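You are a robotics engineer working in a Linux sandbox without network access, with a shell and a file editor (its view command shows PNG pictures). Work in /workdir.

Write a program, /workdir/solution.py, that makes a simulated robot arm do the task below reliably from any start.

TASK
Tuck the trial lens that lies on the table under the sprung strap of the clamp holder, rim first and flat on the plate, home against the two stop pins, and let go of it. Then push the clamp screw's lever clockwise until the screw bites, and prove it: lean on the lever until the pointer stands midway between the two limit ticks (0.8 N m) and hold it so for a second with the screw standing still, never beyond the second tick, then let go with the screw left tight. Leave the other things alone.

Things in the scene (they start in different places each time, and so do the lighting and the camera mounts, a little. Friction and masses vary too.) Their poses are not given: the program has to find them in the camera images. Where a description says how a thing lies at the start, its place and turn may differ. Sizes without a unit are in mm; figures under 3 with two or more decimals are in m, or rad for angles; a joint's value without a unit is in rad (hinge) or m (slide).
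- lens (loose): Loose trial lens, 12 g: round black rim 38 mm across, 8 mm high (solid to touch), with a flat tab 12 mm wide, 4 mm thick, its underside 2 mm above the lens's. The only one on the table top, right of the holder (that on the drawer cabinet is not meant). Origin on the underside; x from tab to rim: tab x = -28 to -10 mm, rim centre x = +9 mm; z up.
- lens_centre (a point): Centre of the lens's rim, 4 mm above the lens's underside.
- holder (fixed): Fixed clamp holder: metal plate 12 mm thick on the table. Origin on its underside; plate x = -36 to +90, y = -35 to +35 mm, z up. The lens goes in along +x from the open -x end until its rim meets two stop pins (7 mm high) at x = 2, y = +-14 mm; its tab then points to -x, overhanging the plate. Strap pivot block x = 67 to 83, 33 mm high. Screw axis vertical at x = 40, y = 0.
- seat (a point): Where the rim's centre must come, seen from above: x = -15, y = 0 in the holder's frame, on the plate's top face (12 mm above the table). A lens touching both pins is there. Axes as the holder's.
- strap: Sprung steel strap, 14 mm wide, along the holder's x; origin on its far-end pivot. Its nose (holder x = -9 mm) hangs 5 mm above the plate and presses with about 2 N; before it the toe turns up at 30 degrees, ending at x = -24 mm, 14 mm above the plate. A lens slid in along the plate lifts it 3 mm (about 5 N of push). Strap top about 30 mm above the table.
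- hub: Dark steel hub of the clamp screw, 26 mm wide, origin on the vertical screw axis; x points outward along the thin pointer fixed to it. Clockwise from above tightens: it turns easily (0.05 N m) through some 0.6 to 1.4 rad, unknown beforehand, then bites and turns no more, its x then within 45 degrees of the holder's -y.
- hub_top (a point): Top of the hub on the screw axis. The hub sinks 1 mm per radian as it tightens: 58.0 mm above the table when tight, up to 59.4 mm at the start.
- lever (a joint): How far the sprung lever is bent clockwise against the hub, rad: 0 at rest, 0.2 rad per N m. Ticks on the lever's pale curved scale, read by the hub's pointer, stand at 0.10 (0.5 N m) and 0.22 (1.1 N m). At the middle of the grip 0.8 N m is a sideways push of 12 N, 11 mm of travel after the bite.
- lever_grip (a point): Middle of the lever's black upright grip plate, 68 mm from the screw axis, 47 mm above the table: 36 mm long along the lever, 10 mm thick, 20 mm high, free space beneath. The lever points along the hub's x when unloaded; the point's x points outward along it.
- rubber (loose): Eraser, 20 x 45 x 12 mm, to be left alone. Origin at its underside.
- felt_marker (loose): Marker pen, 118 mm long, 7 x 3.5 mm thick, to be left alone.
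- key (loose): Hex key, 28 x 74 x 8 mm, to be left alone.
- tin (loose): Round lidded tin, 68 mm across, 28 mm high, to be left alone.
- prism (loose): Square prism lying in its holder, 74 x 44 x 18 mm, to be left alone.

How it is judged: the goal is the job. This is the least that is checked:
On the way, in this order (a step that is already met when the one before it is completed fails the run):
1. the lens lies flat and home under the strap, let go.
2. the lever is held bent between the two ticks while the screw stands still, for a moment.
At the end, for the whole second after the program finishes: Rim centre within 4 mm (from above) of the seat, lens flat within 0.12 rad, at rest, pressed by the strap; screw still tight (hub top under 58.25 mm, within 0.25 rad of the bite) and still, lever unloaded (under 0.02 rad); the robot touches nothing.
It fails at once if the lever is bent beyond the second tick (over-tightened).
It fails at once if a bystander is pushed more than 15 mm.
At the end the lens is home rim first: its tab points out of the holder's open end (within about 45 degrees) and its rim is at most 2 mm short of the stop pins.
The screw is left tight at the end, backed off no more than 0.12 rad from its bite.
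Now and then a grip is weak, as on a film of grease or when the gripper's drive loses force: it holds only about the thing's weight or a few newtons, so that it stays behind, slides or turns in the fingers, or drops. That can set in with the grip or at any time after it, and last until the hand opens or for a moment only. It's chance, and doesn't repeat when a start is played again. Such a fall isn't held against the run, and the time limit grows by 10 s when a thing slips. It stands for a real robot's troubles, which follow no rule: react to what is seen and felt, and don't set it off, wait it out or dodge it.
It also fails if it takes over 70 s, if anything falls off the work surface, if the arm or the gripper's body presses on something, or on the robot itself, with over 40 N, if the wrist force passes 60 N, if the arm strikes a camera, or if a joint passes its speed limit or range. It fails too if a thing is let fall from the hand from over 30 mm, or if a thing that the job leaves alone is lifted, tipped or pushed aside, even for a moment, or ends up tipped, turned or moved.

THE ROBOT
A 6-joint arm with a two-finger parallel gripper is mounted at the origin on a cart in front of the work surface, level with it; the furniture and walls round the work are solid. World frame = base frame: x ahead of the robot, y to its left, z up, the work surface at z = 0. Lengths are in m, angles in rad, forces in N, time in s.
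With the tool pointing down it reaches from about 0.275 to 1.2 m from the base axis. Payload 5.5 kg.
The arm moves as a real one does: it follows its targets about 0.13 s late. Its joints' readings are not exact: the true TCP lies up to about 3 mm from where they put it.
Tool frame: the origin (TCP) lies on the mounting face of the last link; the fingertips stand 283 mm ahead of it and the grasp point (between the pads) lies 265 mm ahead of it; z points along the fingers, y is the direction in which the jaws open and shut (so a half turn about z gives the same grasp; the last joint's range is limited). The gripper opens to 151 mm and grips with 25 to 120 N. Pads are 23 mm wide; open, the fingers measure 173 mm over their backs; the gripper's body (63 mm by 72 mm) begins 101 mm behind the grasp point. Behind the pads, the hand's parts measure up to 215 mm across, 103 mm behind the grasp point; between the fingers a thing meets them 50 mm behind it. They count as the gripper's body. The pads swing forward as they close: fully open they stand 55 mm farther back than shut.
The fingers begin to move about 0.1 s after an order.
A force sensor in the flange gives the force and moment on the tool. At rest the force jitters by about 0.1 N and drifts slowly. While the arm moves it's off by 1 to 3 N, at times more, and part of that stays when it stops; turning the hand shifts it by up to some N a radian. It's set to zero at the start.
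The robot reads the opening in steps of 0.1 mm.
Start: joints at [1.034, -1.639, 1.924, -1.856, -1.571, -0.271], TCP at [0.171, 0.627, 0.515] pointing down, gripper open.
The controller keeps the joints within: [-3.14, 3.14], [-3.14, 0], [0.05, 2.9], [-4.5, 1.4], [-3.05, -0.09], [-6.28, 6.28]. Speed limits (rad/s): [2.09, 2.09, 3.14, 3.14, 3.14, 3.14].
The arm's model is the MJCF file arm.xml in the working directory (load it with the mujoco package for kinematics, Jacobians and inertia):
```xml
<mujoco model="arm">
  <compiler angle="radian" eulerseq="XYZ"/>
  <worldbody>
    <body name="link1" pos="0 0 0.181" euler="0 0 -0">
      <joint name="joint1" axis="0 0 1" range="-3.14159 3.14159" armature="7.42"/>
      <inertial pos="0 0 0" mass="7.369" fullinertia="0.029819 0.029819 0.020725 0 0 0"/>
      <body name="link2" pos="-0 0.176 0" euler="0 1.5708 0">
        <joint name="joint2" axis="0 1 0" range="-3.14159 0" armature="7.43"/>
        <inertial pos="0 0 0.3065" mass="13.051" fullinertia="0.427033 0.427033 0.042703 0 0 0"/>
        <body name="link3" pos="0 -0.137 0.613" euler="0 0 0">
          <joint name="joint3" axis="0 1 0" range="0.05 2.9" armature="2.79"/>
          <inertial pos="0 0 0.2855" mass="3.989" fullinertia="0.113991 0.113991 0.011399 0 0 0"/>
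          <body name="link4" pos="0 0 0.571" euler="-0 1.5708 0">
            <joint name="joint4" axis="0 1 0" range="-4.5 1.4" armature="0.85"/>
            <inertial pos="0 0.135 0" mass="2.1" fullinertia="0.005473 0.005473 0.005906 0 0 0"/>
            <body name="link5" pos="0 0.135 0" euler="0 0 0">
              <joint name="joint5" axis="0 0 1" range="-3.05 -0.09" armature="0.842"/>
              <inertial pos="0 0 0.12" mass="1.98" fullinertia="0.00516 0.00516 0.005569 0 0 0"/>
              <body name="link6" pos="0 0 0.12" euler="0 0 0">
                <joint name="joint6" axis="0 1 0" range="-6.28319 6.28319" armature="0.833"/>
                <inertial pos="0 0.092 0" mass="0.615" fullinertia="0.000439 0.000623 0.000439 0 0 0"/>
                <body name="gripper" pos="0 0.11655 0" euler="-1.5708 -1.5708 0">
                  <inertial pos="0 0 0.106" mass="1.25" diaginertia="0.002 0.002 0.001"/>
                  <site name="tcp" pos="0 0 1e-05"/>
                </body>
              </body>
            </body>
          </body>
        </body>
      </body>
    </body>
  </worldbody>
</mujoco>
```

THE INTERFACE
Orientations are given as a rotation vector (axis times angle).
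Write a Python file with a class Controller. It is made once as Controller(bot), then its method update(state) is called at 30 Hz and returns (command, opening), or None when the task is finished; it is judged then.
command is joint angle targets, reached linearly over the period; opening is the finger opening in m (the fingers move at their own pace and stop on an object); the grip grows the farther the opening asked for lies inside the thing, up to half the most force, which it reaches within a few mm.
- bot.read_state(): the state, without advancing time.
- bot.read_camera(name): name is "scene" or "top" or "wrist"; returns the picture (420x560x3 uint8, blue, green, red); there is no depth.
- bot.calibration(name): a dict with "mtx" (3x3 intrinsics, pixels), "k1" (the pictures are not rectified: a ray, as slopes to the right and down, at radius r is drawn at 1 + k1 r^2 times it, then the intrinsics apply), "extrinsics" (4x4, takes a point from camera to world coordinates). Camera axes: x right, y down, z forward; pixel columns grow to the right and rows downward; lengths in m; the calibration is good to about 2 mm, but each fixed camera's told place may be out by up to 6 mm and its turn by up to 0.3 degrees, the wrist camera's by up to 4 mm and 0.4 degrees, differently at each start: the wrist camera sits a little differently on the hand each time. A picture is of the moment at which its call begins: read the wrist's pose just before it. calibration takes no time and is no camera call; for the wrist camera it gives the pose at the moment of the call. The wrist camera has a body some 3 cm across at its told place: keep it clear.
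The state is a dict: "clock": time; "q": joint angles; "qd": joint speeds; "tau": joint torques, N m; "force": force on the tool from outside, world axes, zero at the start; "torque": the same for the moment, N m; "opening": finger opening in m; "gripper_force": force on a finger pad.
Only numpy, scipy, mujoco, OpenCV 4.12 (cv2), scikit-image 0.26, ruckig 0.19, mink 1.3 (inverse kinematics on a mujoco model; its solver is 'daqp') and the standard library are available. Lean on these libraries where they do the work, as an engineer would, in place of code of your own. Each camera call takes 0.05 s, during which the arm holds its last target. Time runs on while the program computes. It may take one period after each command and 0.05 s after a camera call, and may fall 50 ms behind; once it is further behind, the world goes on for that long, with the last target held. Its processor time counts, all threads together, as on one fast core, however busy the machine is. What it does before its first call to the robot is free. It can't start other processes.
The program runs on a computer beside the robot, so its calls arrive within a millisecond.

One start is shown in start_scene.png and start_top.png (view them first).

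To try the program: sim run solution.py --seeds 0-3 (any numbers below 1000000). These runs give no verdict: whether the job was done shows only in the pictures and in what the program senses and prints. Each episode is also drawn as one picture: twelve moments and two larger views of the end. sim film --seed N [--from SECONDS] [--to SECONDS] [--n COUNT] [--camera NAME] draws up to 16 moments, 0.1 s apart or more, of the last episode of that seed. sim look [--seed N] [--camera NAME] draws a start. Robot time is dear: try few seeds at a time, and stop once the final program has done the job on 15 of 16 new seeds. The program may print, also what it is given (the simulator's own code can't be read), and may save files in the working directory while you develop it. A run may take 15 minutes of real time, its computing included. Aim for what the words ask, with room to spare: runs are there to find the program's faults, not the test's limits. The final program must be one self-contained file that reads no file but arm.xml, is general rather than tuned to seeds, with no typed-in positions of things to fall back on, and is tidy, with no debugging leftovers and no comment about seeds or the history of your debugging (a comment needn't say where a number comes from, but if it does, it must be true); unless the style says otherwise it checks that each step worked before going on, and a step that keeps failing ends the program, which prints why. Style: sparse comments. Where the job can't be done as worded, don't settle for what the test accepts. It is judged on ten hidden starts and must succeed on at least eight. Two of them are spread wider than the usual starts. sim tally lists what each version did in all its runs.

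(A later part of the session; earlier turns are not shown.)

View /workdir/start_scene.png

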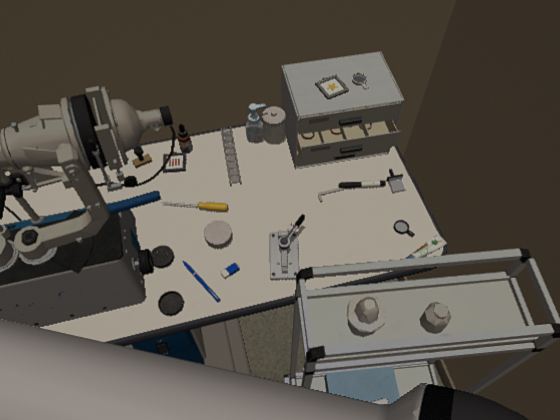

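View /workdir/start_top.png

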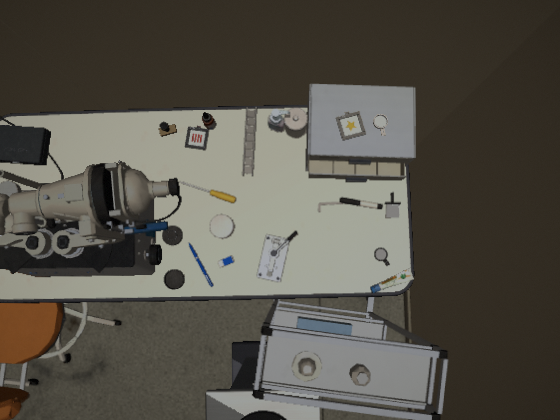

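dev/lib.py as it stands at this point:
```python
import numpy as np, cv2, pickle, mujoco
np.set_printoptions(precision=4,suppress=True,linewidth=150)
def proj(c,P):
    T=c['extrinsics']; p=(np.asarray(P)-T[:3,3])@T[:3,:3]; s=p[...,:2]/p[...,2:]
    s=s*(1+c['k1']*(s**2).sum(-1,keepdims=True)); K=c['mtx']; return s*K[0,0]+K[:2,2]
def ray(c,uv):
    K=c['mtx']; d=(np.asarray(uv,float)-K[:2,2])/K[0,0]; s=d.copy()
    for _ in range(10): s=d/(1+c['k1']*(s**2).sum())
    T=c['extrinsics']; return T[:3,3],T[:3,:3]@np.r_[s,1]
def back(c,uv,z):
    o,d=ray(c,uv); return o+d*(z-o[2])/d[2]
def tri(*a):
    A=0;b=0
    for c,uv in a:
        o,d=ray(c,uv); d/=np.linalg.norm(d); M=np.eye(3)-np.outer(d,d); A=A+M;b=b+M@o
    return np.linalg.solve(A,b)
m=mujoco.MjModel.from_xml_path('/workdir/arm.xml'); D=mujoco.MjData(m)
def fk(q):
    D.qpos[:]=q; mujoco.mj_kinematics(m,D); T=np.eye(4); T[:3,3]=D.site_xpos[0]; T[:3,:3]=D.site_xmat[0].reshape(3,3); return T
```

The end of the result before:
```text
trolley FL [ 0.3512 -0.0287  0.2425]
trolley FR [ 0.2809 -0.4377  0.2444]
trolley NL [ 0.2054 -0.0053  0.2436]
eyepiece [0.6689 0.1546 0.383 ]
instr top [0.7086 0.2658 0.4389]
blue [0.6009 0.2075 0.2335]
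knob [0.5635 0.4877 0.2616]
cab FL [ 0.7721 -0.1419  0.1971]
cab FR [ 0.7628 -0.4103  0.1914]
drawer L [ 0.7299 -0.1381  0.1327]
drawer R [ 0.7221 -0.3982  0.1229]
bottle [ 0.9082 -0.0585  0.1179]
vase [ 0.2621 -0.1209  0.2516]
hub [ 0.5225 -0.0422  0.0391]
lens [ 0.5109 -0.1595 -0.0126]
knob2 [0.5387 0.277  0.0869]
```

```bash
cd /workdir; time (for s in $(seq 4 27); do sim look --seed $s --camera top >/dev/null; done); python -c "
import cv2,numpy as np
I=[cv2.imread(f'pics/look_{i}.png')[130:340,170:450] for i in range(7,31)]
cv2.imwrite('m.png',cv2.resize(np.vstack([np.hstack(I[i*6:i*6+6]) for i in range(4)]),None,fx=1.15,fy=1.15,interpolation=cv2.INTER_CUBIC))"; sim tally
```

View /workdir/m.png

```text
version 1, dev/p0.py: 1 runs, on seeds 0; peak wrist force 0 N, highest fall 0 mm, largest shift of a thing to be left alone 0 mm
The program as it stands hasn't run.

real	1m43.174s
user	0m1.131s
sys	0m0.311s
```

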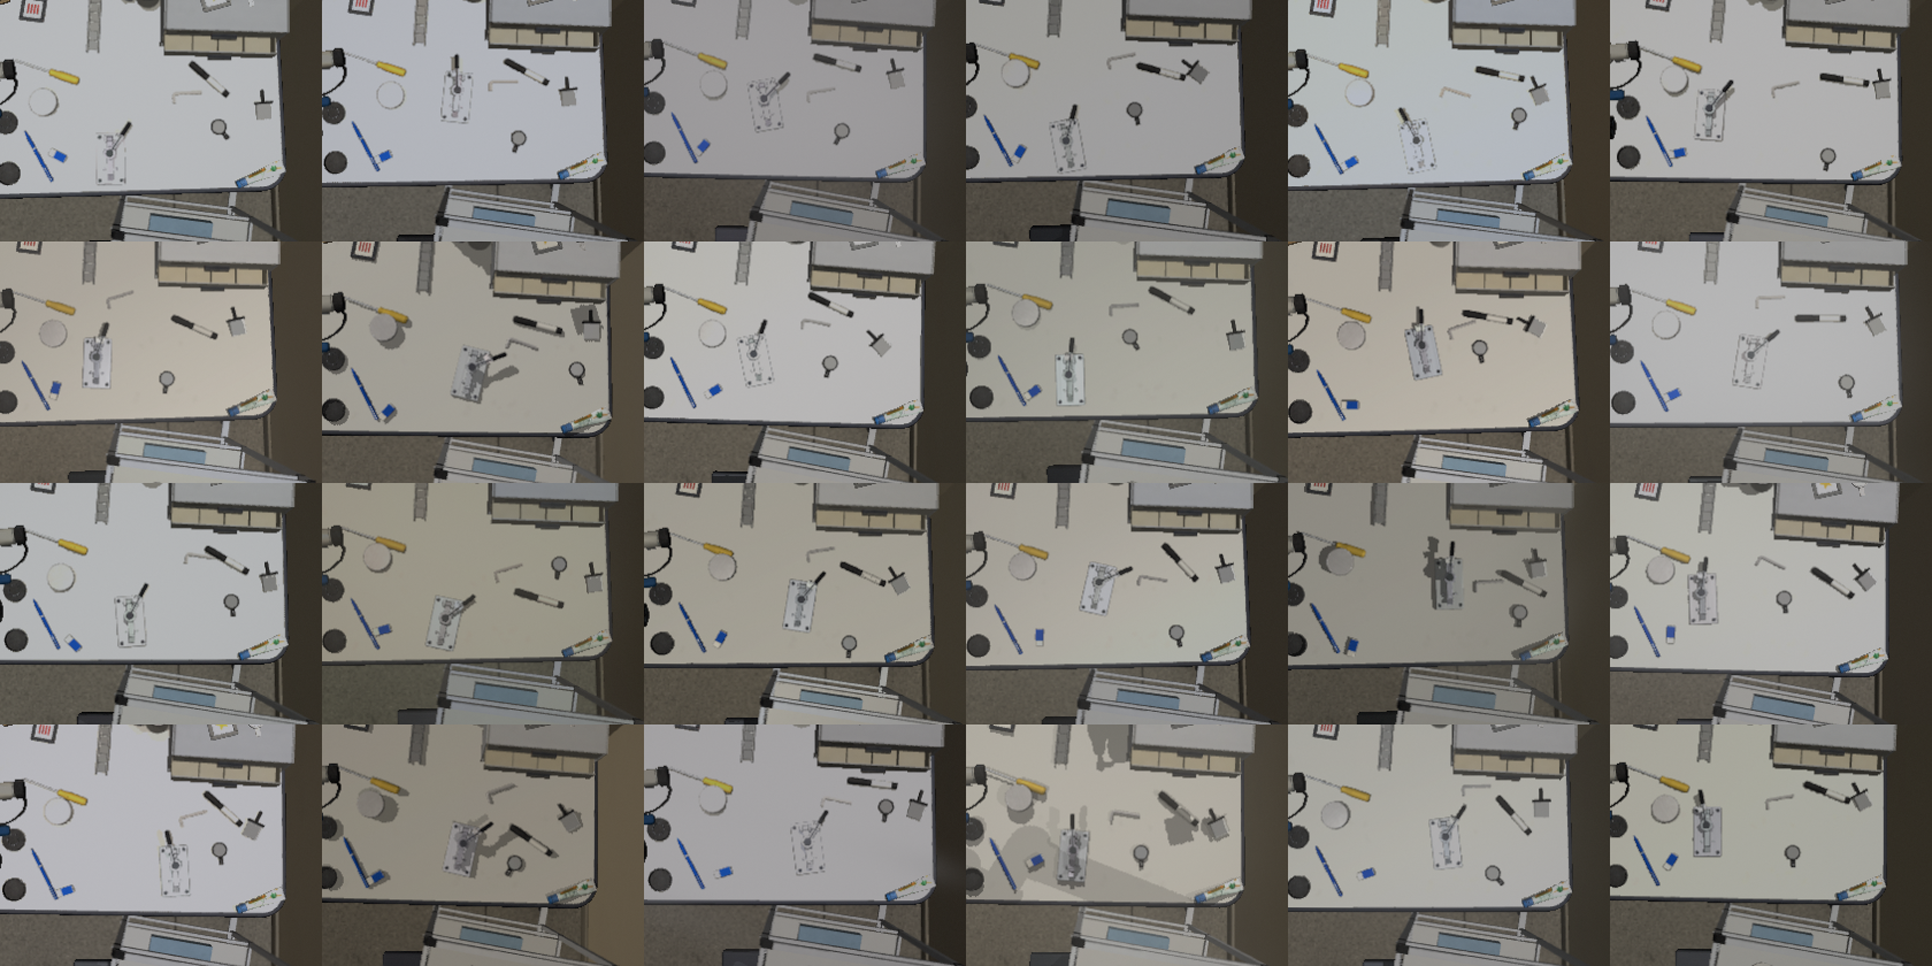

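```bash
cd /workdir; cat > dev/base.py <<'E'
import numpy as np, mujoco, mink, cv2, pickle, os
from ruckig import Ruckig, InputParameter, Trajectory, Synchronization
DT=1/30
def rot(yaw):
    c,s=np.cos(yaw),np.sin(yaw); return np.array([[c,s,0],[s,-c,0],[0,0,-1.]])
class Base:
    def __init__(s,bot):
        s.bot=bot; s.model=mujoco.MjModel.from_xml_path('arm.xml'); s.cfg=mink.Configuration(s.model)
        s.task=mink.FrameTask('tcp','site',1.,1.); s.st=bot.read_state(); s.cfg.update(s.st['q'])
        T=s.cfg.get_transform_frame_to_world('tcp','site').as_matrix()
        s.pose=np.r_[T[:3,3]-[0,0,.283],np.arctan2(T[1,0],T[0,0])]; s.op=.15; s.log=[]; s.pics=[]; s.gen=s.run()
    def update(s,st):
        s.st=st; s.log.append((s.pose.copy(),s.op,st))
        try: next(s.gen)
        except StopIteration:
            k=len([f for f in os.listdir('dev') if f.startswith(s.tag)])
            pickle.dump((s.log,s.pics),open(f'dev/{s.tag}_{k}.pkl','wb')); return None
        s.task.set_target(mink.SE3.from_rotation_and_translation(mink.SO3.from_matrix(rot(s.pose[3])),s.pose[:3]+[0,0,.283]))
        for _ in range(3): s.cfg.integrate_inplace(mink.solve_ik(s.cfg,[s.task],1.,'daqp',1e-9),1.)
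        return s.cfg.q.copy(),s.op
    def move(s,p,v=.35,stop=None):
        i=InputParameter(4); i.current_position=list(s.pose); i.target_position=list(p)
        i.max_velocity=[v,v,v,1.5]; i.max_acceleration=[1,1,1,4]; i.max_jerk=[6,6,6,25]; i.synchronization=Synchronization.Phase
        t=Trajectory(4); Ruckig(4).calculate(i,t)
        for k in range(1,int(t.duration/DT)+2):
            s.pose=np.array(t.at_time(min(k*DT,t.duration))[0]); yield
            if stop and stop(): return
    def wait(s,t):
        for _ in range(round(t/DT)): yield
    def snap(s,n='wrist'):
        st=s.bot.read_state(); c=s.bot.calibration(n); s.pics.append((n,s.bot.read_camera(n),c,st))
E
cat > dev/p1b.py <<'E'
class Controller(Base):
    tag='p1'
    def run(s):
        s.snap('top'); s.snap('scene')
        yield from s.move([.22,.55,.36,1.1])
        s.op=.03
        yield from s.move([.40,.05,.36,0])
        yield from s.move([.47,-.1,.2,0]); yield from s.wait(.5); s.snap()
        for p,o in [([.47,-.04,.09,0],.03),([.44,-.04,.07,-.2],0),([.52,-.04,.08,.8],0),([.55,-.11,.08,0],0.012),([.47,-.15,.05,0],.03)]:
            s.op=o; yield from s.move(p); yield from s.wait(.7); s.snap()
        s.snap('top'); s.snap('scene')
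        for o in (0,.012,.03):
            s.op=o; yield from s.move([.5,-.25,.03,0]);yield from s.move([.5,-.25,.008,0]); yield from s.wait(.4)
            f=s.st['force'].copy()
            yield from s.move([.5,-.25,-.012,0],.005,lambda:s.st['force'][2]-f[2]>3)
            yield from s.wait(.3); print(o,s.st['opening'],s.pose,s.st['force']-f); s.snap()
        yield from s.move([.5,-.25,.03,0])
E
cat dev/base.py dev/p1b.py > dev/p1.py; time sim run dev/p1.py --seeds 0
```

```text
seed 0: ran (27.18 s)
  peaks (forces smoothed over 0.04 s; joint_speed as a share of its limit): {'wrist_N': 29.38, 'joint_speed': 0.47}
  printed:
    0 0.0 [ 5.00000000e-01 -2.50000000e-01 -2.18899577e-03 -9.31610554e-66] [-10.11754633   7.57985312  24.05071481]
    0.012 0.01197 [ 5.00000000e-01 -2.50000000e-01 -2.52232910e-03  1.38660587e-98] [-10.89904283   8.09878199  26.05793745]
    0.03 0.029988 [ 5.00000000e-001 -2.50000000e-001 -3.68899577e-003  9.36710503e-132] [-9.43487107  6.55575574 22.1611972 ]
seed 0 drawn, picture: /workdir/pics/film_2_0.png
1 run

real	0m45.101s
user	0m0.039s
sys	0m0.009s
```

```bash
cd /workdir/dev; python -c "
from lib import *
log,pics=pickle.load(open('p1_0.pkl','rb'))
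W=[p[1] for p in pics if p[0]=='wrist']
cv2.imwrite('m.png',np.vstack([np.hstack(W[i*3:i*3+3]) for i in range(3)]))
for i,(p,o,st) in enumerate(log):
  if i%10==0 or (p[2]<0.0005 and o==0): print(round(st['clock'],2),p,fk(st['q'])[:3,3]-[0,0,.283],st['force'],st['opening'],st['gripper_force'])
"
```

View /workdir/dev/m.png

View /workdir/pics/film_2_0.png

```text
Traceback (most recent call last):
  File "<string>", line 3, in <module>
    log,pics=pickle.load(open('p1_0.pkl','rb'))
                         ~~~~^^^^^^^^^^^^^^^^^
FileNotFoundError: [Errno 2] No such file or directory: 'p1_0.pkl'
```

```text
The path /workdir/dev/m.png does not exist. Please provide a valid path.
```

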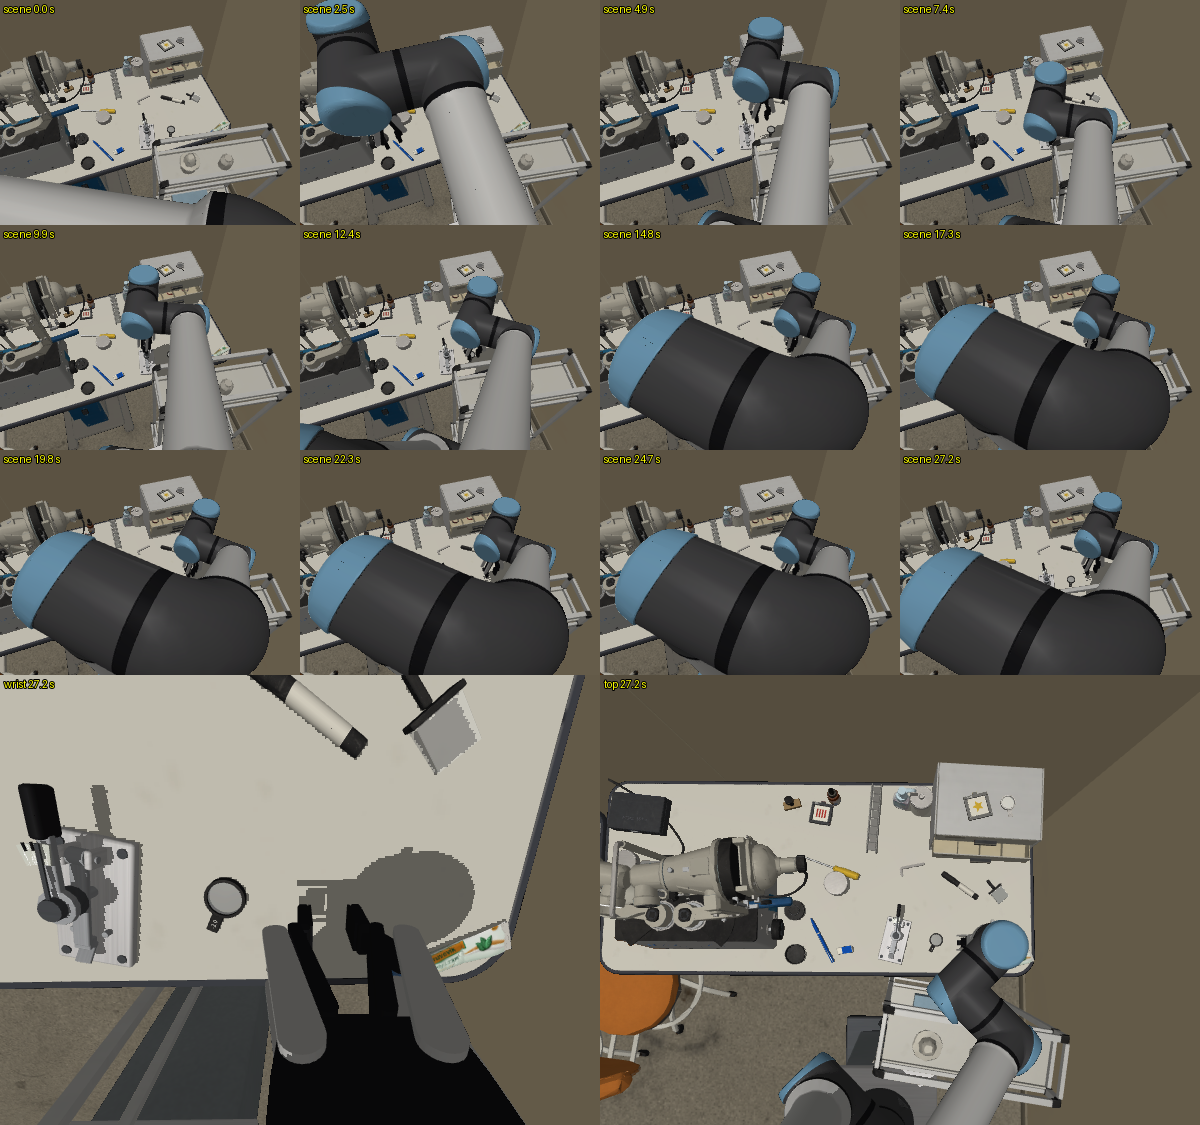

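```bash
cd /workdir/dev; ls *.pkl; mv p1_2.pkl p1_0.pkl; python -c "
from lib import *
log,pics=pickle.load(open('p1_0.pkl','rb'))
W=[p[1] for p in pics if p[0]=='wrist']
cv2.imwrite('m.png',np.vstack([np.hstack(W[i*3:i*3+3]) for i in range(3)]))
for i,(p,o,st) in enumerate(log):
  if i%10==0 or (p[2]<0.0005 and o==0): print(round(st['clock'],2),p,(fk(st['q'])[:3,3]-[0,0,.283])*1000,st['force'].round(2),st['opening'],st['gripper_force'])
"
```

View /workdir/dev/m.png

```text
p1_2.pkl
s0_0.pkl
0.0 [0.1708 0.6272 0.2322 1.305 ] [170.7545 627.1765 232.1961] [0. 0. 0.] 0.150822 0.0
0.43 [0.1832 0.6077 0.2645 1.2532] [175.3921 619.9695 243.6258] [-0.99  0.82 -1.8 ] 0.14994 0.0
0.77 [0.2152 0.5576 0.3475 1.1201] [205.2303 574.2847 320.6475] [-0.53 -0.79  1.98] 0.14994 0.0
1.1 [0.2201 0.5497 0.36   1.0993] [219.5813 550.7224 359.1223] [ 1.   -0.33 -0.05] 0.14994 0.0
1.43 [0.2384 0.4988 0.36   0.9874] [228.4744 527.1523 359.8704] [ 0.68  1.05 -0.26] 0.107982 0.0
1.77 [0.2798 0.3838 0.36   0.7343] [265.3642 426.6796 360.3865] [ 1.92  0.73 -1.06] 0.0504 0.0
2.1 [0.3218 0.2671 0.36   0.4776] [307.3878 310.2816 360.2768] [ 2.91 -1.75  0.58] 0.029988 0.0
2.43 [0.3638 0.1504 0.36   0.2209] [349.3233 193.9297 360.141 ] [ 4.24 -2.68 -0.95] 0.029988 0.0
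2.77 [0.3966 0.0594 0.36   0.0207] [387.9251  85.9046 359.9993] [ 5.75 -4.48 -1.13] 0.029988 0.0
3.1 [0.4004 0.0491 0.359  0.    ] [399.791   50.7862 359.8849] [ 4.89 -4.41 -0.01] 0.029988 0.0
3.43 [ 0.4268 -0.0073  0.2989  0.    ] [413.4579  22.2078 330.7906] [ 3.35 -3.11  2.43] 0.029988 0.0
3.77 [ 0.4656 -0.0905  0.2101  0.    ] [455.0548 -65.7866 236.4326] [ 5.28 -6.76 -0.93] 0.029988 0.0
4.1 [ 0.47 -0.1   0.2   0.  ] [469.6003 -99.1342 200.7455] [ 4.48 -5.15 -0.3 ] 0.029988 0.0
4.43 [ 0.47 -0.1   0.2   0.  ] [469.9947 -99.9927 199.9993] [ 4.43 -4.49 -0.09] 0.029988 0.0
4.82 [ 0.47   -0.0902  0.182   0.    ] [470.1087 -97.3239 195.2637] [ 4.52 -5.96  1.27] 0.029988 0.0
5.15 [ 0.47   -0.0483  0.1051  0.    ] [470.483  -63.2595 132.1658] [ 2.81 -5.28 -1.29] 0.029988 0.0
5.48 [ 0.47 -0.04  0.09  0.  ] [469.9162 -40.7604  91.3004] [ 4.44 -5.01 -0.42] 0.029988 0.0
5.82 [ 0.47 -0.04  0.09  0.  ] [469.9893 -39.9939  89.9945] [ 4.69 -5.02  0.09] 0.029988 0.0
6.2 [ 0.47   -0.04    0.09   -0.0002] [470.001  -39.9974  89.9917] [ 4.53 -5.12  0.13] 0.029988 0.0
6.53 [ 0.4504 -0.04    0.077  -0.1305] [460.7661 -40.0782  83.891 ] [ 4.5  -6.01  0.53] 0.0 0.0
6.87 [ 0.44 -0.04  0.07 -0.2 ] [440.9947 -39.9539  70.6182] [ 4.19 -5.69 -0.08] 0.0 0.0
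7.2 [ 0.44 -0.04  0.07 -0.2 ] [440.0113 -40.0046  70.0027] [ 4.56 -5.79 -0.03] 0.0 0.0
7.53 [ 0.44 -0.04  0.07 -0.2 ] [439.9994 -39.9953  70.0073] [ 4.54 -5.9   0.02] 0.0 0.0
7.92 [ 0.4506 -0.04    0.0713 -0.0674] [443.9031 -39.9663  70.4443] [ 3.73 -4.63  0.23] 0.0 0.0
8.25 [ 0.4879 -0.04    0.076   0.3987] [473.2333 -40.0589  74.2725] [ 4.04 -4.44 -0.03] 0.0 0.0
8.58 [ 0.5173 -0.04    0.0797  0.7661] [509.1003 -40.0803  78.7223] [ 3.34 -1.52 -0.8 ] 0.0 0.0
8.92 [ 0.52 -0.04  0.08  0.8 ] [519.7586 -40.0148  79.9695] [ 2.08 -1.08  0.05] 0.0 0.0
9.25 [ 0.52 -0.04  0.08  0.8 ] [520.0009 -39.9776  79.9804] [ 1.86 -1.2   0.1 ] 0.0 0.0
9.63 [ 0.52   -0.0401  0.08    0.7988] [519.9925 -40.0043  79.9871] [ 2.02 -1.11 -0.08] -0.0 0.0
9.97 [ 0.5278 -0.0583  0.08    0.591 ] [523.4906 -48.1257  80.0036] [ 1.23 -0.43 -0.81] 0.01197 0.0
10.3 [ 0.545  -0.0982  0.08    0.1346] [539.1324 -84.3493  80.0575] [ 4.3  -3.85  0.53] 0.01197 0.0
10.63 [ 0.55 -0.11  0.08  0.  ] [ 549.3194 -108.3604   80.0253] [ 5.03 -5.68  0.19] 0.01197 0.0
10.97 [ 0.55 -0.11  0.08 -0.  ] [ 549.9931 -109.9811   80.0134] [ 4.22 -4.51  0.17] 0.01197 0.0
11.3 [ 0.55 -0.11  0.08 -0.  ] [ 550.0015 -110.006    79.9969] [ 4.33 -4.6   0.15] 0.01197 0.0
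11.68 [ 0.5322 -0.1189  0.0733 -0.    ] [ 545.047  -112.5857   78.2278] [ 6.31 -4.54  1.22] 0.029988 0.0
12.02 [ 0.4738 -0.1481  0.0514 -0.    ] [ 491.3825 -139.6294   58.0323] [ 3.54 -6.3  -1.09] 0.029988 0.0
12.35 [ 0.47 -0.15  0.05 -0.  ] [ 470.3658 -149.8144   50.1345] [ 4.54 -4.55  0.03] 0.029988 0.0
12.68 [ 0.47 -0.15  0.05 -0.  ] [ 470.0009 -150.0033   50.0027] [ 4.66 -4.51  0.1 ] 0.029988 0.0
13.17 [ 0.4707 -0.1524  0.0495 -0.    ] [ 470.066  -150.2256   49.94  ] [ 4.35 -4.01  0.37] 0.026208 0.0
13.5 [ 0.4891 -0.2135  0.0373 -0.    ] [ 480.8864 -185.4517   43.0828] [ 3.97 -3.57  0.01] -0.0 0.0
13.83 [ 0.5  -0.25  0.03 -0.  ] [ 498.3808 -244.3492   31.1937] [ 4.1  -6.43 -0.25] 0.0 0.0
14.17 [ 0.5    -0.25    0.0142  0.    ] [ 500.0763 -250.0326   23.6931] [ 4.43 -4.6   1.32] 0.0 0.0
14.5 [ 0.5   -0.25   0.008 -0.   ] [ 499.9513 -249.9755    8.3671] [ 4.55 -4.88  0.25] -0.0 0.0
14.83 [ 0.5    -0.25    0.0078 -0.    ] [ 500.0062 -250.0017    8.0011] [ 4.23 -5.21  0.13] -0.0 0.0
15.17 [ 0.5    -0.25    0.0061 -0.    ] [ 500.0188 -250.002     6.7809] [ 4.   -5.04  0.33] -0.0 0.0
15.5 [ 0.5    -0.25    0.0045 -0.    ] [ 499.9888 -249.996     5.0974] [ 4.4  -5.37  0.23] 0.0 0.0
15.83 [ 0.5    -0.25    0.0028 -0.    ] [ 499.9931 -250.0104    3.4216] [ 4.59 -4.81  0.23] 0.0 0.0
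16.17 [ 0.5    -0.25    0.0011 -0.    ] [ 499.9961 -250.0156    1.7605] [ 4.49 -4.85  0.2 ] 0.0 0.0
16.3 [ 0.5    -0.25    0.0005 -0.    ] [ 499.9991 -250.0041    1.0766] [ 4.54 -5.06  0.13] 0.0 0.0
16.33 [ 0.5    -0.25    0.0003 -0.    ] [ 500.0014 -250.0049    0.9258] [ 4.22 -4.9   0.46] 0.0 0.0
16.37 [ 0.5    -0.25    0.0001 -0.    ] [ 500.005  -249.9973    0.7565] [ 4.23 -5.07  0.49] 0.0 0.0
16.4 [ 0.5  -0.25 -0.   -0.  ] [ 499.9943 -249.9955    0.5923] [ 3.97 -5.06  0.29] 0.0 0.0
16.43 [ 0.5    -0.25   -0.0002 -0.    ] [ 500.0025 -249.987     0.4235] [ 4.08 -5.26  0.45] 0.0 0.0
16.47 [ 0.5    -0.25   -0.0004 -0.    ] [ 500.0041 -250.0071    0.2788] [ 4.21 -4.95  0.29] 0.0 0.0
16.5 [ 0.5    -0.25   -0.0005 -0.    ] [ 500.0031 -250.0042    0.0929] [ 4.56 -4.74  0.11] 0.0 0.0
16.53 [ 0.5    -0.25   -0.0007 -0.    ] [ 499.9947 -249.9943   -0.0803] [ 4.29 -4.85  0.37] -0.0 0.0
16.57 [ 0.5    -0.25   -0.0009 -0.    ] [ 499.993  -249.9962   -0.2335] [ 4.65 -4.62  0.26] 0.0 0.0
16.6 [ 0.5   -0.25  -0.001 -0.   ] [ 500.0017 -249.994    -0.4067] [ 4.5  -4.89  0.45] -0.0 0.0
16.63 [ 0.5    -0.25   -0.0012 -0.    ] [ 499.9988 -250.0076   -0.554 ] [ 4.43 -4.86  0.22] 0.0 0.0
16.67 [ 0.5    -0.25   -0.0014 -0.    ] [ 499.9935 -249.9911   -0.7529] [ 4.47 -4.7   0.23] 0.0 0.0
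16.7 [ 0.5    -0.25   -0.0015 -0.    ] [ 500.0058 -249.9946   -0.8961] [ 4.32 -4.71  0.1 ] 0.0 0.0
16.73 [ 0.5    -0.25   -0.0017 -0.    ] [ 499.9942 -250.0025   -1.0678] [ 4.4  -4.51  0.32] -0.0 0.0
16.77 [ 0.5    -0.25   -0.0019 -0.    ] [ 499.9962 -249.9815   -1.2454] [ 4.26 -4.94 -0.02] 0.0 0.0
16.8 [ 0.5   -0.25  -0.002 -0.   ] [ 499.9869 -250.0053   -1.4127] [ 4.61 -4.79  0.17] 0.0 0.0
16.83 [ 0.5    -0.25   -0.0022 -0.    ] [ 499.9986 -250.0216   -1.5574] [ 2.07 -3.7   6.69] 0.0 3.288206175520827
16.87 [ 0.5    -0.25   -0.0022 -0.    ] [ 500.0229 -250.0502   -1.6059] [-1.18 -0.69 14.81] 0.0 7.378941602546547
16.9 [ 0.5    -0.25   -0.0022 -0.    ] [ 500.0539 -250.0606   -1.6124] [-2.9   0.85 19.54] 0.0 9.730213498551166
16.93 [ 0.5    -0.25   -0.0022 -0.    ] [ 500.0634 -250.0716   -1.5971] [-4.    1.47 21.67] 0.0 10.68616079617641
16.97 [ 0.5    -0.25   -0.0022 -0.    ] [ 500.0435 -250.0628   -1.6218] [-4.89  1.82 22.75] 0.0 11.38707808800973
17.0 [ 0.5    -0.25   -0.0022 -0.    ] [ 500.0625 -250.0349   -1.6379] [-5.1   2.14 23.62] 0.0 11.681865734572057
17.03 [ 0.5    -0.25   -0.0022 -0.    ] [ 500.0564 -250.0486   -1.6245] [-5.3   2.31 23.96] 0.0 11.870122630207334
17.07 [ 0.5    -0.25   -0.0022 -0.    ] [ 500.0627 -250.0486   -1.6122] [-5.42  2.31 23.94] 0.0 11.960823014960624
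17.1 [ 0.5    -0.25   -0.0022 -0.    ] [ 500.0481 -250.0624   -1.6256] [-5.36  2.64 24.22] 0.0 12.01348978021997
17.13 [ 0.5    -0.25   -0.0022 -0.    ] [ 500.0505 -250.0332   -1.6361] [-5.49  2.47 24.23] 0.0 12.046263375668786
17.22 [ 0.5    -0.25   -0.0022 -0.    ] [ 500.0442 -250.0486   -1.6374] [-5.49  2.48 24.17] 0.0 12.051235428953078
17.55 [ 0.5    -0.25    0.0235 -0.    ] [ 499.973  -249.9784   10.755 ] [ 4.5  -4.4  -1.42] 0.01197 0.0
17.88 [ 0.5    -0.25    0.0276  0.    ] [ 500.072  -250.0648   29.4005] [ 4.28 -4.66  0.19] 0.01197 0.0
18.22 [ 0.5   -0.25   0.008  0.   ] [ 499.9731 -249.995    12.1577] [ 3.97 -5.64 -0.62] 0.01197 0.0
18.55 [ 0.5   -0.25   0.008  0.   ] [ 499.9958 -250.0036    8.0385] [ 4.65 -5.18  0.46] 0.01197 0.0
18.88 [ 0.5   -0.25   0.007  0.   ] [ 500.0051 -250.0184    7.543 ] [ 4.86 -5.25  0.49] 0.01197 0.0
19.22 [ 0.5    -0.25    0.0053  0.    ] [ 499.9965 -249.9998    5.9347] [ 4.69 -4.81  0.33] 0.01197 0.0
19.55 [ 0.5    -0.25    0.0036  0.    ] [ 500.0038 -249.9987    4.2741] [ 4.62 -4.96 -0.01] 0.01197 0.0
19.88 [ 0.5   -0.25   0.002  0.   ] [ 499.9993 -249.9957    2.6009] [ 4.43 -4.77  0.37] 0.01197 0.0
20.22 [ 0.5    -0.25    0.0003  0.    ] [ 500.0077 -250.0015    0.9389] [ 4.39 -4.81  0.55] 0.01197 0.0
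20.55 [ 0.5    -0.25   -0.0014  0.    ] [ 499.9935 -249.9876   -0.7595] [ 4.74 -5.13  0.08] 0.01197 0.0
20.88 [ 0.5    -0.25   -0.0025  0.    ] [ 500.0604 -250.0797   -1.9012] [-4.89  2.   23.97] 0.01197 11.763143316056812
21.27 [ 0.5    -0.25   -0.0002  0.    ] [ 500.0544 -250.0039   -1.8477] [ 4.74 -4.61  0.11] 0.01575 0.020208018227094726
21.6 [ 0.5    -0.25    0.0292  0.    ] [ 500.061  -250.0659   20.3667] [ 4.79 -4.79  0.48] 0.029988 0.0
21.93 [ 0.5  -0.25  0.02  0.  ] [ 500.0879 -250.0466   27.3685] [ 4.63 -4.73  1.71] 0.029988 0.0
22.27 [ 0.5   -0.25   0.008  0.   ] [ 499.938  -249.9404    9.0458] [ 4.34 -4.61  0.08] 0.029988 0.0
22.6 [ 0.5   -0.25   0.008  0.   ] [ 500.0011 -249.9908    7.9965] [ 4.52 -4.55  0.32] 0.029988 0.0
22.93 [ 0.5    -0.25    0.0065  0.    ] [ 500.0042 -249.9986    7.1006] [ 4.43 -4.28  0.31] 0.029988 0.0
23.27 [ 0.5    -0.25    0.0048  0.    ] [ 500.0034 -249.9914    5.4254] [ 4.39 -4.83  0.19] 0.029988 0.0
23.6 [ 0.5    -0.25    0.0031  0.    ] [ 499.9958 -249.9954    3.7631] [ 4.69 -4.82  0.33] 0.029988 0.0
23.93 [ 0.5    -0.25    0.0015  0.    ] [ 500.0055 -249.9983    2.0904] [ 4.65 -4.94 -0.02] 0.029988 0.0
24.27 [ 0.5    -0.25   -0.0002  0.    ] [ 500.01   -249.9873    0.4474] [ 4.71 -4.96  0.29] 0.029988 0.0
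24.6 [ 0.5    -0.25   -0.0019  0.    ] [ 499.992  -249.9874   -1.2435] [ 4.58 -4.74  0.5 ] 0.029988 0.0
24.93 [ 0.5    -0.25   -0.0035  0.    ] [ 499.9989 -250.0034   -2.914 ] [ 4.17 -4.55  0.28] 0.029988 0.0
25.27 [ 0.5    -0.25   -0.0037  0.    ] [ 500.0583 -250.057    -3.1395] [-4.91  2.01 22.48] 0.029988 11.200422301335493
25.65 [ 0.5    -0.25    0.0191  0.    ] [ 499.9309 -249.9596    6.2032] [ 4.47 -4.89 -1.05] 0.029988 0.0
```

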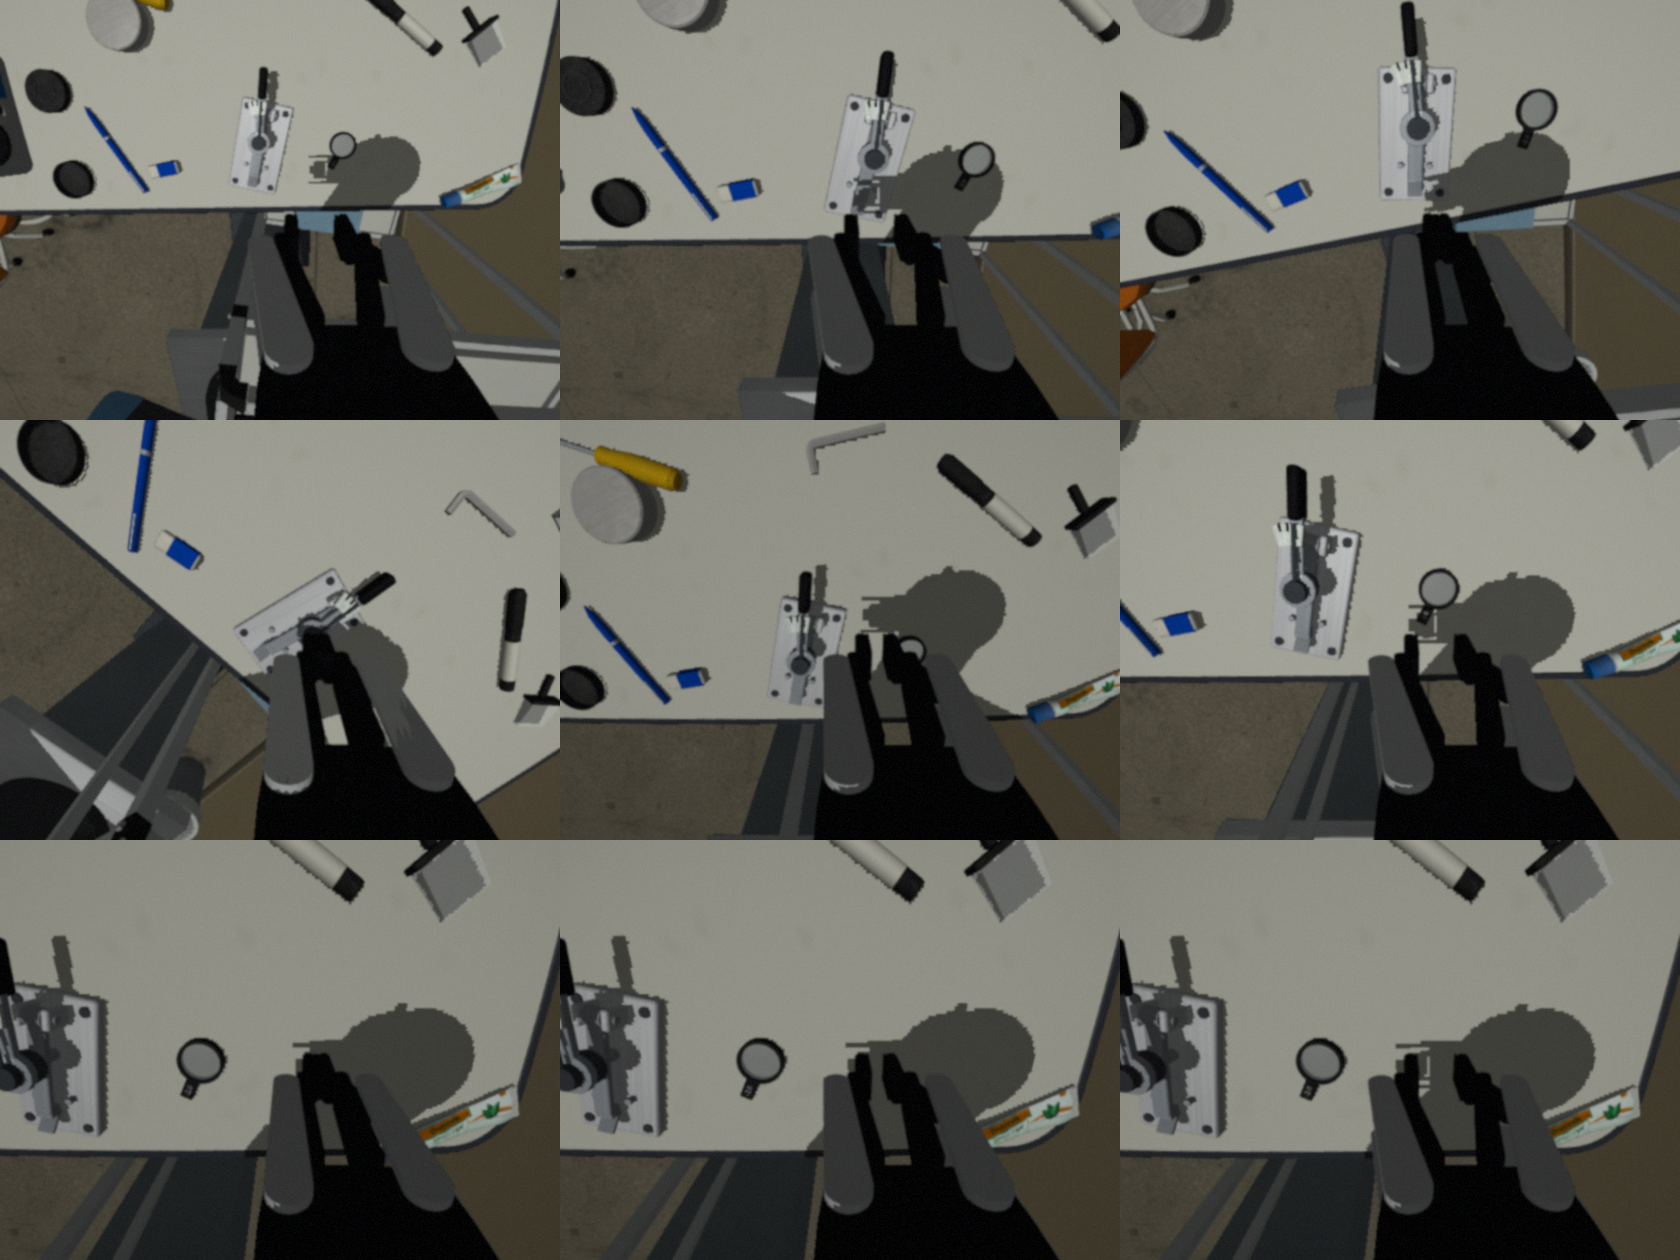

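```bash
cd /workdir/dev; python -c "
from lib import *
log,pics=pickle.load(open('p1_0.pkl','rb'))
W=[p[1] for p in pics if p[0]=='wrist']
z=lambda I,x,y,w=110,h=240:cv2.resize((255*(I[y:y+h,x:x+w]/255.)**.7).astype('u1'),None,fx=5,fy=5,interpolation=cv2.INTER_CUBIC)
cv2.imwrite('m.png',np.hstack([z(W[2],245,0),z(W[5],140,30),z(W[5],265,100)]))
"
```

View /workdir/dev/m.png

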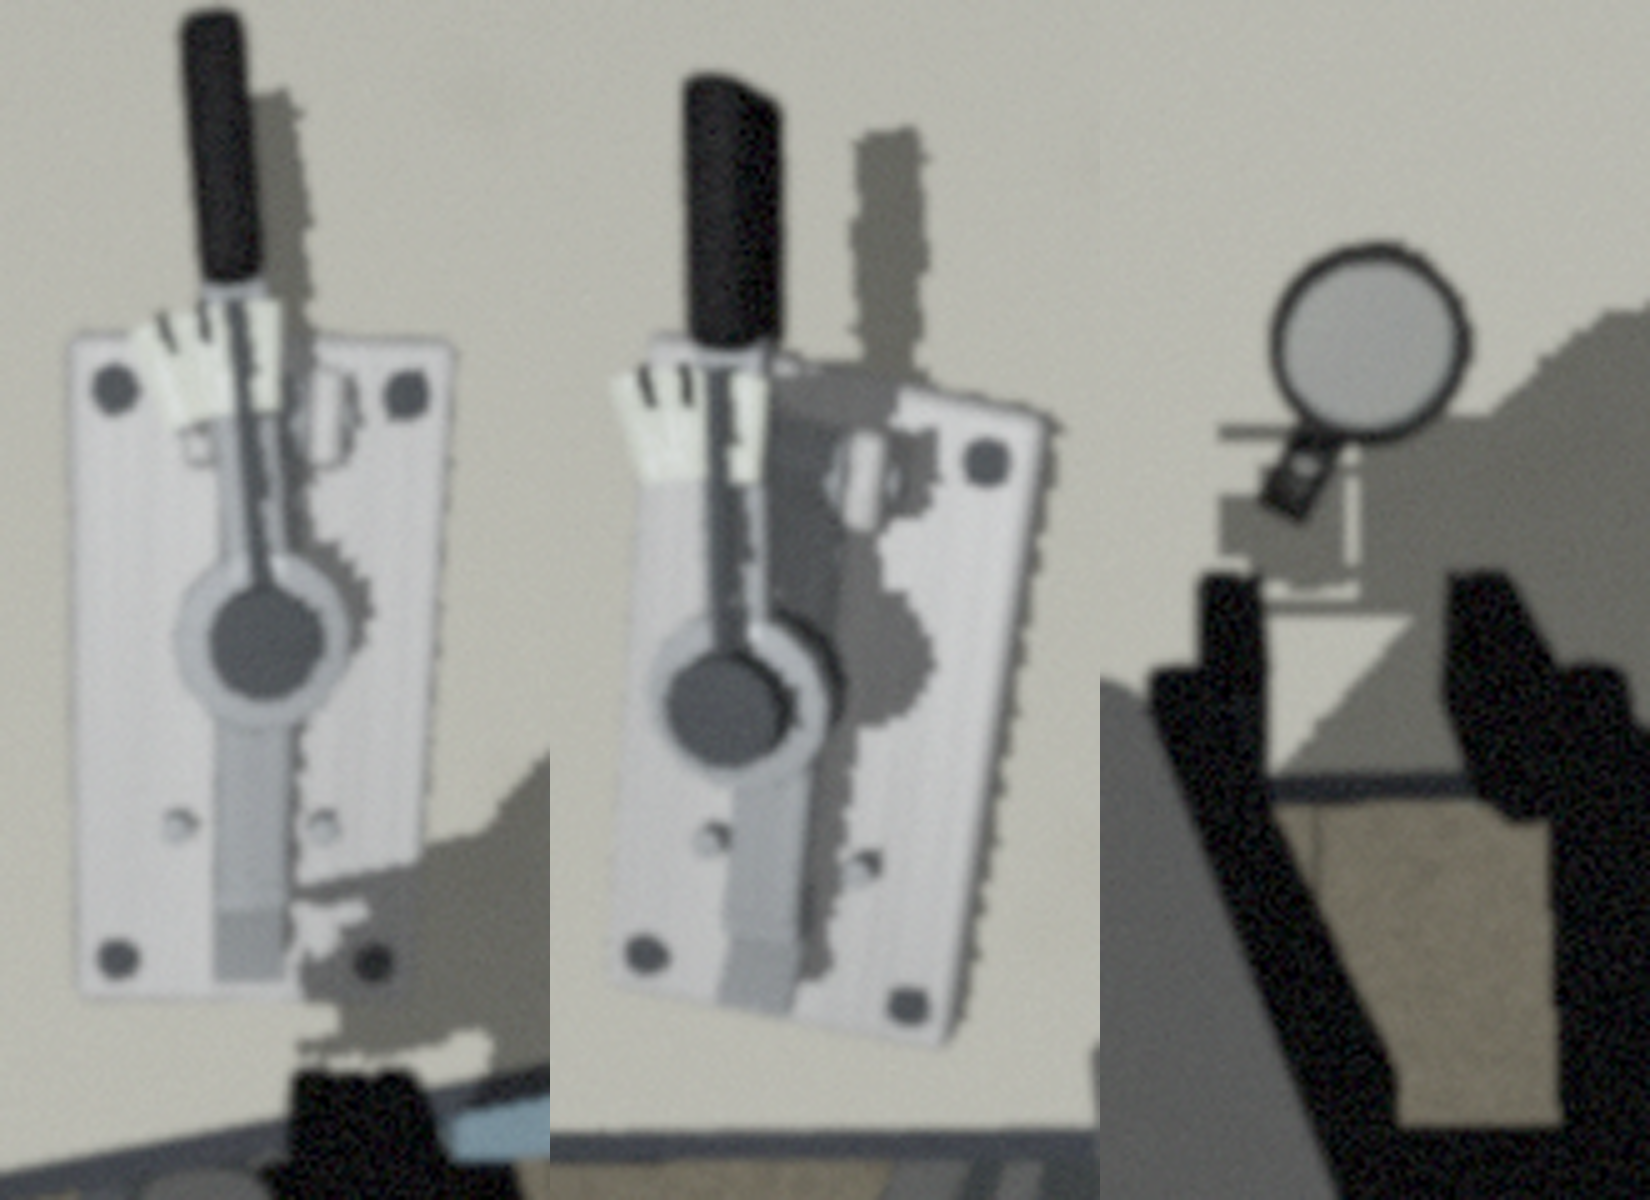

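```bash
cd /workdir/dev; cat > ba.py <<'E'
from lib import *
from scipy.optimize import least_squares
from scipy.spatial.transform import Rotation as Ro
from scipy.ndimage import map_coordinates
log,pics=pickle.load(open('p1_0.pkl','rb'))
W=[p for p in pics if p[0]=='wrist']
def circ(p,C,r):
    L=cv2.GaussianBlur(np.log(cv2.cvtColor(p[1],cv2.COLOR_BGR2GRAY)+8.),(0,0),.5); C=np.array(C,float)
    a=np.linspace(0,2*np.pi,32,endpoint=False); u=np.c_[np.cos(a),np.sin(a),0*a]
    for it in range(4):
        rr=np.arange(max(r-.003,.0005),r+.003,.0001)
        uv=proj(p[2],C+u[:,None]*rr[None,:,None]); v=map_coordinates(L,[uv[...,1],uv[...,0]],order=3)
        e=rr[np.gradient(v,axis=1).argmax(1)]
        s=least_squares(lambda x:(u[:,:2]@x[:2]+x[2]-e*1e3),[0,0,r*1e3],loss='cauchy',f_scale=.3); C[:2]+=s.x[:2]/1e3
    return proj(p[2],C),s.x[2],np.median(abs(s.fun))
g=[(245+117/5,958/5),(245+373/5,963/5),(245+115/5,390/5),(245+406/5,394/5),(245+267/5,643/5)]
P0=[back(W[2][2],np.array(u)-.5,z) for u,z in zip(g,[.013]*4+[.059])]
obs=[]
for i in (0,1,2,3,4,5,7):
    for j,P in enumerate(P0):
        uv,r,e=circ(W[i],P,.004 if j<4 else .009); print(i,j,uv,round(r,2),round(e,2))
        if e<.15: obs.append((i,j,uv))
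def cam(i,x):
    c=dict(W[i][2]); E=np.eye(4); E[:3,:3]=Ro.from_rotvec(x[3:6]).as_matrix(); E[:3,3]=x[:3]; c['extrinsics']=c['extrinsics']@E; return c
def f(x): return np.r_[np.concatenate([proj(cam(i,x),x[6:].reshape(5,3)[j])-uv for i,j,uv in obs]),x[:3]/.003*.15,x[3:6]/.004*.15]
s=least_squares(f,np.r_[np.zeros(6),np.ravel(P0)],loss='soft_l1',f_scale=.3,x_scale=1e-3); print(s.x[:6],np.std(s.fun))
P=s.x[6:].reshape(5,3); print(P)
ex=(P[2]+P[3]-P[0]-P[1]); ex[2]=0; ex/=np.linalg.norm(ex); ey=np.cross([0,0,1],ex)
print((P-P[4])@np.c_[ex,ey,[0,0,1]]*1e3+[40,0,59])
for i in (5,7,8):
  T=fk(W[i][3]['q']); o=W[i][3]['opening']
  for c in (W[i][2],cam(i,s.x)): print(proj(c,np.array([[.0115,o/2,.283-.0016*(o/.03)**2,1],[.0115,-o/2,.283-.0016*(o/.03)**2,1]])@T[:3].T).ravel())
  print(cv2.cvtColor(W[i][1],cv2.COLOR_BGR2GRAY)[210:219,283:350:2])
E
python ba.py
```

```text
0 0 [234.8437 180.0961] 3.23 0.17
0 1 [269.7264 187.3147] 3.27 0.07
0 2 [246.4104 104.7697] 2.78 0.36
0 3 [285.1239 113.6385] 3.24 0.05
0 4 [258.2791 142.8837] 8.59 0.19
1 0 [272.6058 204.9783] 3.61 0.1
1 1 [318.1896 213.8603] 3.65 0.18
1 2 [294.1825 105.7298] 3.59 0.02
1 3 [344.963  117.7295] 3.71 0.01
1 4 [314.2171 158.9857] 8.8 0.1
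2 0 [268.1601 191.4794] 3.77 0.08
2 1 [319.0461 192.0551] 3.73 0.07
2 2 [267.5524  77.4497] 3.82 0.07
2 3 [325.8749  78.5992] 3.81 0.11
2 4 [297.7356 128.1484] 8.71 0.1
3 0 [243.4559 212.1912] 3.5 0.1
3 1 [269.284  248.4605] 3.22 0.22
3 2 [329.869  160.5432] 3.63 0.08
3 3 [353.5971 201.7956] 3.72 0.15
3 4 [311.9354 214.8193] 8.15 0.42
4 0 [214.4722 272.9596] 3.65 0.06
4 1 [257.9785 281.0353] 3.5 0.21
4 2 [227.4985 187.637 ] 3.59 0.09
4 3 [276.1637 197.7979] 3.54 0.14
4 4 [240.2079 245.3078] 9.27 0.35
5 0 [158.8103 220.5257] 3.81 0.12
5 1 [211.2528 230.7915] 3.73 0.13
5 2 [166.8704 107.485 ] 1.08 0.1
5 3 [226.8445 122.0745] 3.84 0.06
5 4 [175.1687 171.5255] 9.23 0.29
7 0 [ 29.3127 276.4615] 4.32 0.18
7 1 [ 87.5342 287.9922] 4.04 0.14
7 2 [ 16.1443 158.011 ] 4.14 0.23
7 3 [ 84.0057 172.0571] 4.1 0.1
7 4 [ 11.751  235.6963] 7.53 0.43
[ 0.0018 -0.0007 -0.0002  0.0018 -0.0028  0.0122] 0.22001289131028548
[[ 0.4602 -0.0014  0.0133]
 [ 0.4485 -0.0519  0.0135]
 [ 0.5635 -0.0253  0.0131]
 [ 0.5515 -0.0759  0.0129]
 [ 0.5185 -0.042   0.0541]]
[[-25.9602  26.3879  18.195 ]
 [-25.9365 -25.4222  18.3197]
 [ 80.0387  26.4731  17.9121]
 [ 79.7861 -25.5073  17.729 ]
 [ 40.       0.      59.    ]]
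[334.5608 211.5773 298.0445 211.5563]
[333.1947 212.3817 296.6938 212.8053]
[[161 161 152 100  84  85  70  68  71  70  71  72  70  73  68  91 136  91  69  70  68  69  65  69  70  69  68  72  69  68  69  70  71  68]
 [158 161 155 126 118 109  79  70  69  68  71  70  68  71  70  90 129  88  68  69  69  71  71  70  70  68  69  70  69  66  68  70  70  69]
 [161 156 148 138 137 131  80  69  71  71  69  69  72  69  68  84 115  83  70  70  72  69  71  71  71  70  67  64  65  66  63  65  69  73]
 [160 139 120 118 118 124  80  61  69  68  69  68  70  71  67  73  87  72  67  71  72  69  67  65  70  63  55  58  54  44  50  52  65  71]
 [151 106  75  66  70  92  61  56  69  70  73  74  72  67  72  72  74  73  70  73  69  70  70  70  70  60  39  43  33  24  25  33  62  68]
 [140  76  25  23  29  52  35  49  81  81  72  70  67  73  75  73  82  72  70  70  71  70  68  68  71  57  20  22  15   9  10  12  45  65]
 [129  50  12  10   9  22  13  58 111 112  84  69  71  79  87  93 109  79  68  70  70  72  71  69  69  54  17   4   9   4   5   8  31  64]
 [120  33   5   6   2   8  10  71 136 137  96  86  87 104 117 124 135  86  70  69  71  69  69  69  68  54  15   6   6   2   1   3  20  52]
 [119  28   4   8   3   4   9  70 142 144 115 106 107 125 140 140 138  86  71  69  68  69  67  68  69  49  12   2   0   6   2   7   9  44]]
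[323.3939 210.98   308.8923 210.9715]
[322.0335 211.9163 307.538  212.0846]
[[144 144 141 143 143 144 144 140 134 135 133 137 134 105  63  60  59  59  61  63  63  61  61  56  62  61  59  62  64  63  63  61  62  63]
 [144 140 143 147 143 146 142 127 115 113 114 114 111  88  61  62  62  62  61  61  59  60  61  58  59  56  59  62  60  64  62  64  62  63]
 [145 143 146 144 146 145 142 107  74  75  76  80  80  75  60  60  58  62  63  60  59  58  54  50  47  47  57  61  61  63  62  64  61  61]
 [144 145 144 143 145 142 132  84  42  39  43  51  50  58  62  61  62  62  60  61  51  46  40  29  29  32  51  63  61  60  61  62  60  63]
 [143 146 143 143 146 141 119  52  16  18  22  29  33  56  62  62  60  59  60  56  35  28  21  12   9  15  36  56  62  63  62  60  63  62]
 [144 144 142 146 143 139  92  27   8   0   9  16  20  49  60  60  60  61  61  58  25  14  11   2   5   7  27  53  58  62  62  61  62  62]
 [144 143 143 140 144 134  69   8   6   3   0   5  12  47  59  63  61  63  58  57  25   3   3   8  10   6  16  47  60  60  61  65  62  63]
 [144 144 140 136 136 128  60   6   2   2   1   0  10  46  62  59  62  61  64  59  23   1   6   0   0   7   8  39  60  62  62  63  59  64]
 [147 145 130 115 116 106  50   4   3   6   5   1   4  40  63  63  63  62  58  56  24   2   2   7   3   5   1  27  55  63  64  58  60  61]]
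[334.575  211.5718 298.0565 211.5502]
[333.2087 212.3762 296.7055 212.7992]
[[142 140 141 144 143 145 143 143 140 121 116 113  99  77  63  63  62  65  64  65  63  63  60  62  64  64  62  63  60  62  60  63  58  62]
 [145 144 140 135 137 136 136 139 129  92  83  83  74  64  62  63  60  65  62  61  64  61  60  62  62  62  62  62  63  62  61  62  61  64]
 [145 142 126 115 114 115 116 113 107  74  66  65  64  62  61  64  62  64  62  63  59  63  59  63  63  60  55  59  59  57  58  57  63  59]
 [144 124  89  70  70  74  75  78  79  65  62  63  60  59  63  62  60  62  62  63  64  62  59  60  62  56  47  54  44  42  45  47  59  62]
 [137  97  51  33  32  40  44  54  63  64  62  61  62  61  61  63  64  61  60  62  63  63  63  64  63  52  34  40  29  20  23  26  52  62]
 [128  64  18  10   6  20  21  43  60  61  60  64  72  68  61  60  62  60  63  63  61  64  61  61  63  50  21  22   5   3  10  13  42  59]
 [114  39   0   6   3  10   5  34  57  63  63  65  86  84  63  59  63  64  61  62  63  64  63  59  63  46  13  10   3   7   6  11  31  56]
 [111  28   2   3   2   6   8  31  58  62  60  62 104 101  62  64  63  59  63  60  64  63  63  62  60  48  14   7   6   8   3   8  10  49]
 [100  26   5   2   2   2   1  25  60  59  61  65 111 104  64  61  64  62  64  63  61  62  63  59  61  46  12   4   2   1   8   3   5  40]]
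```

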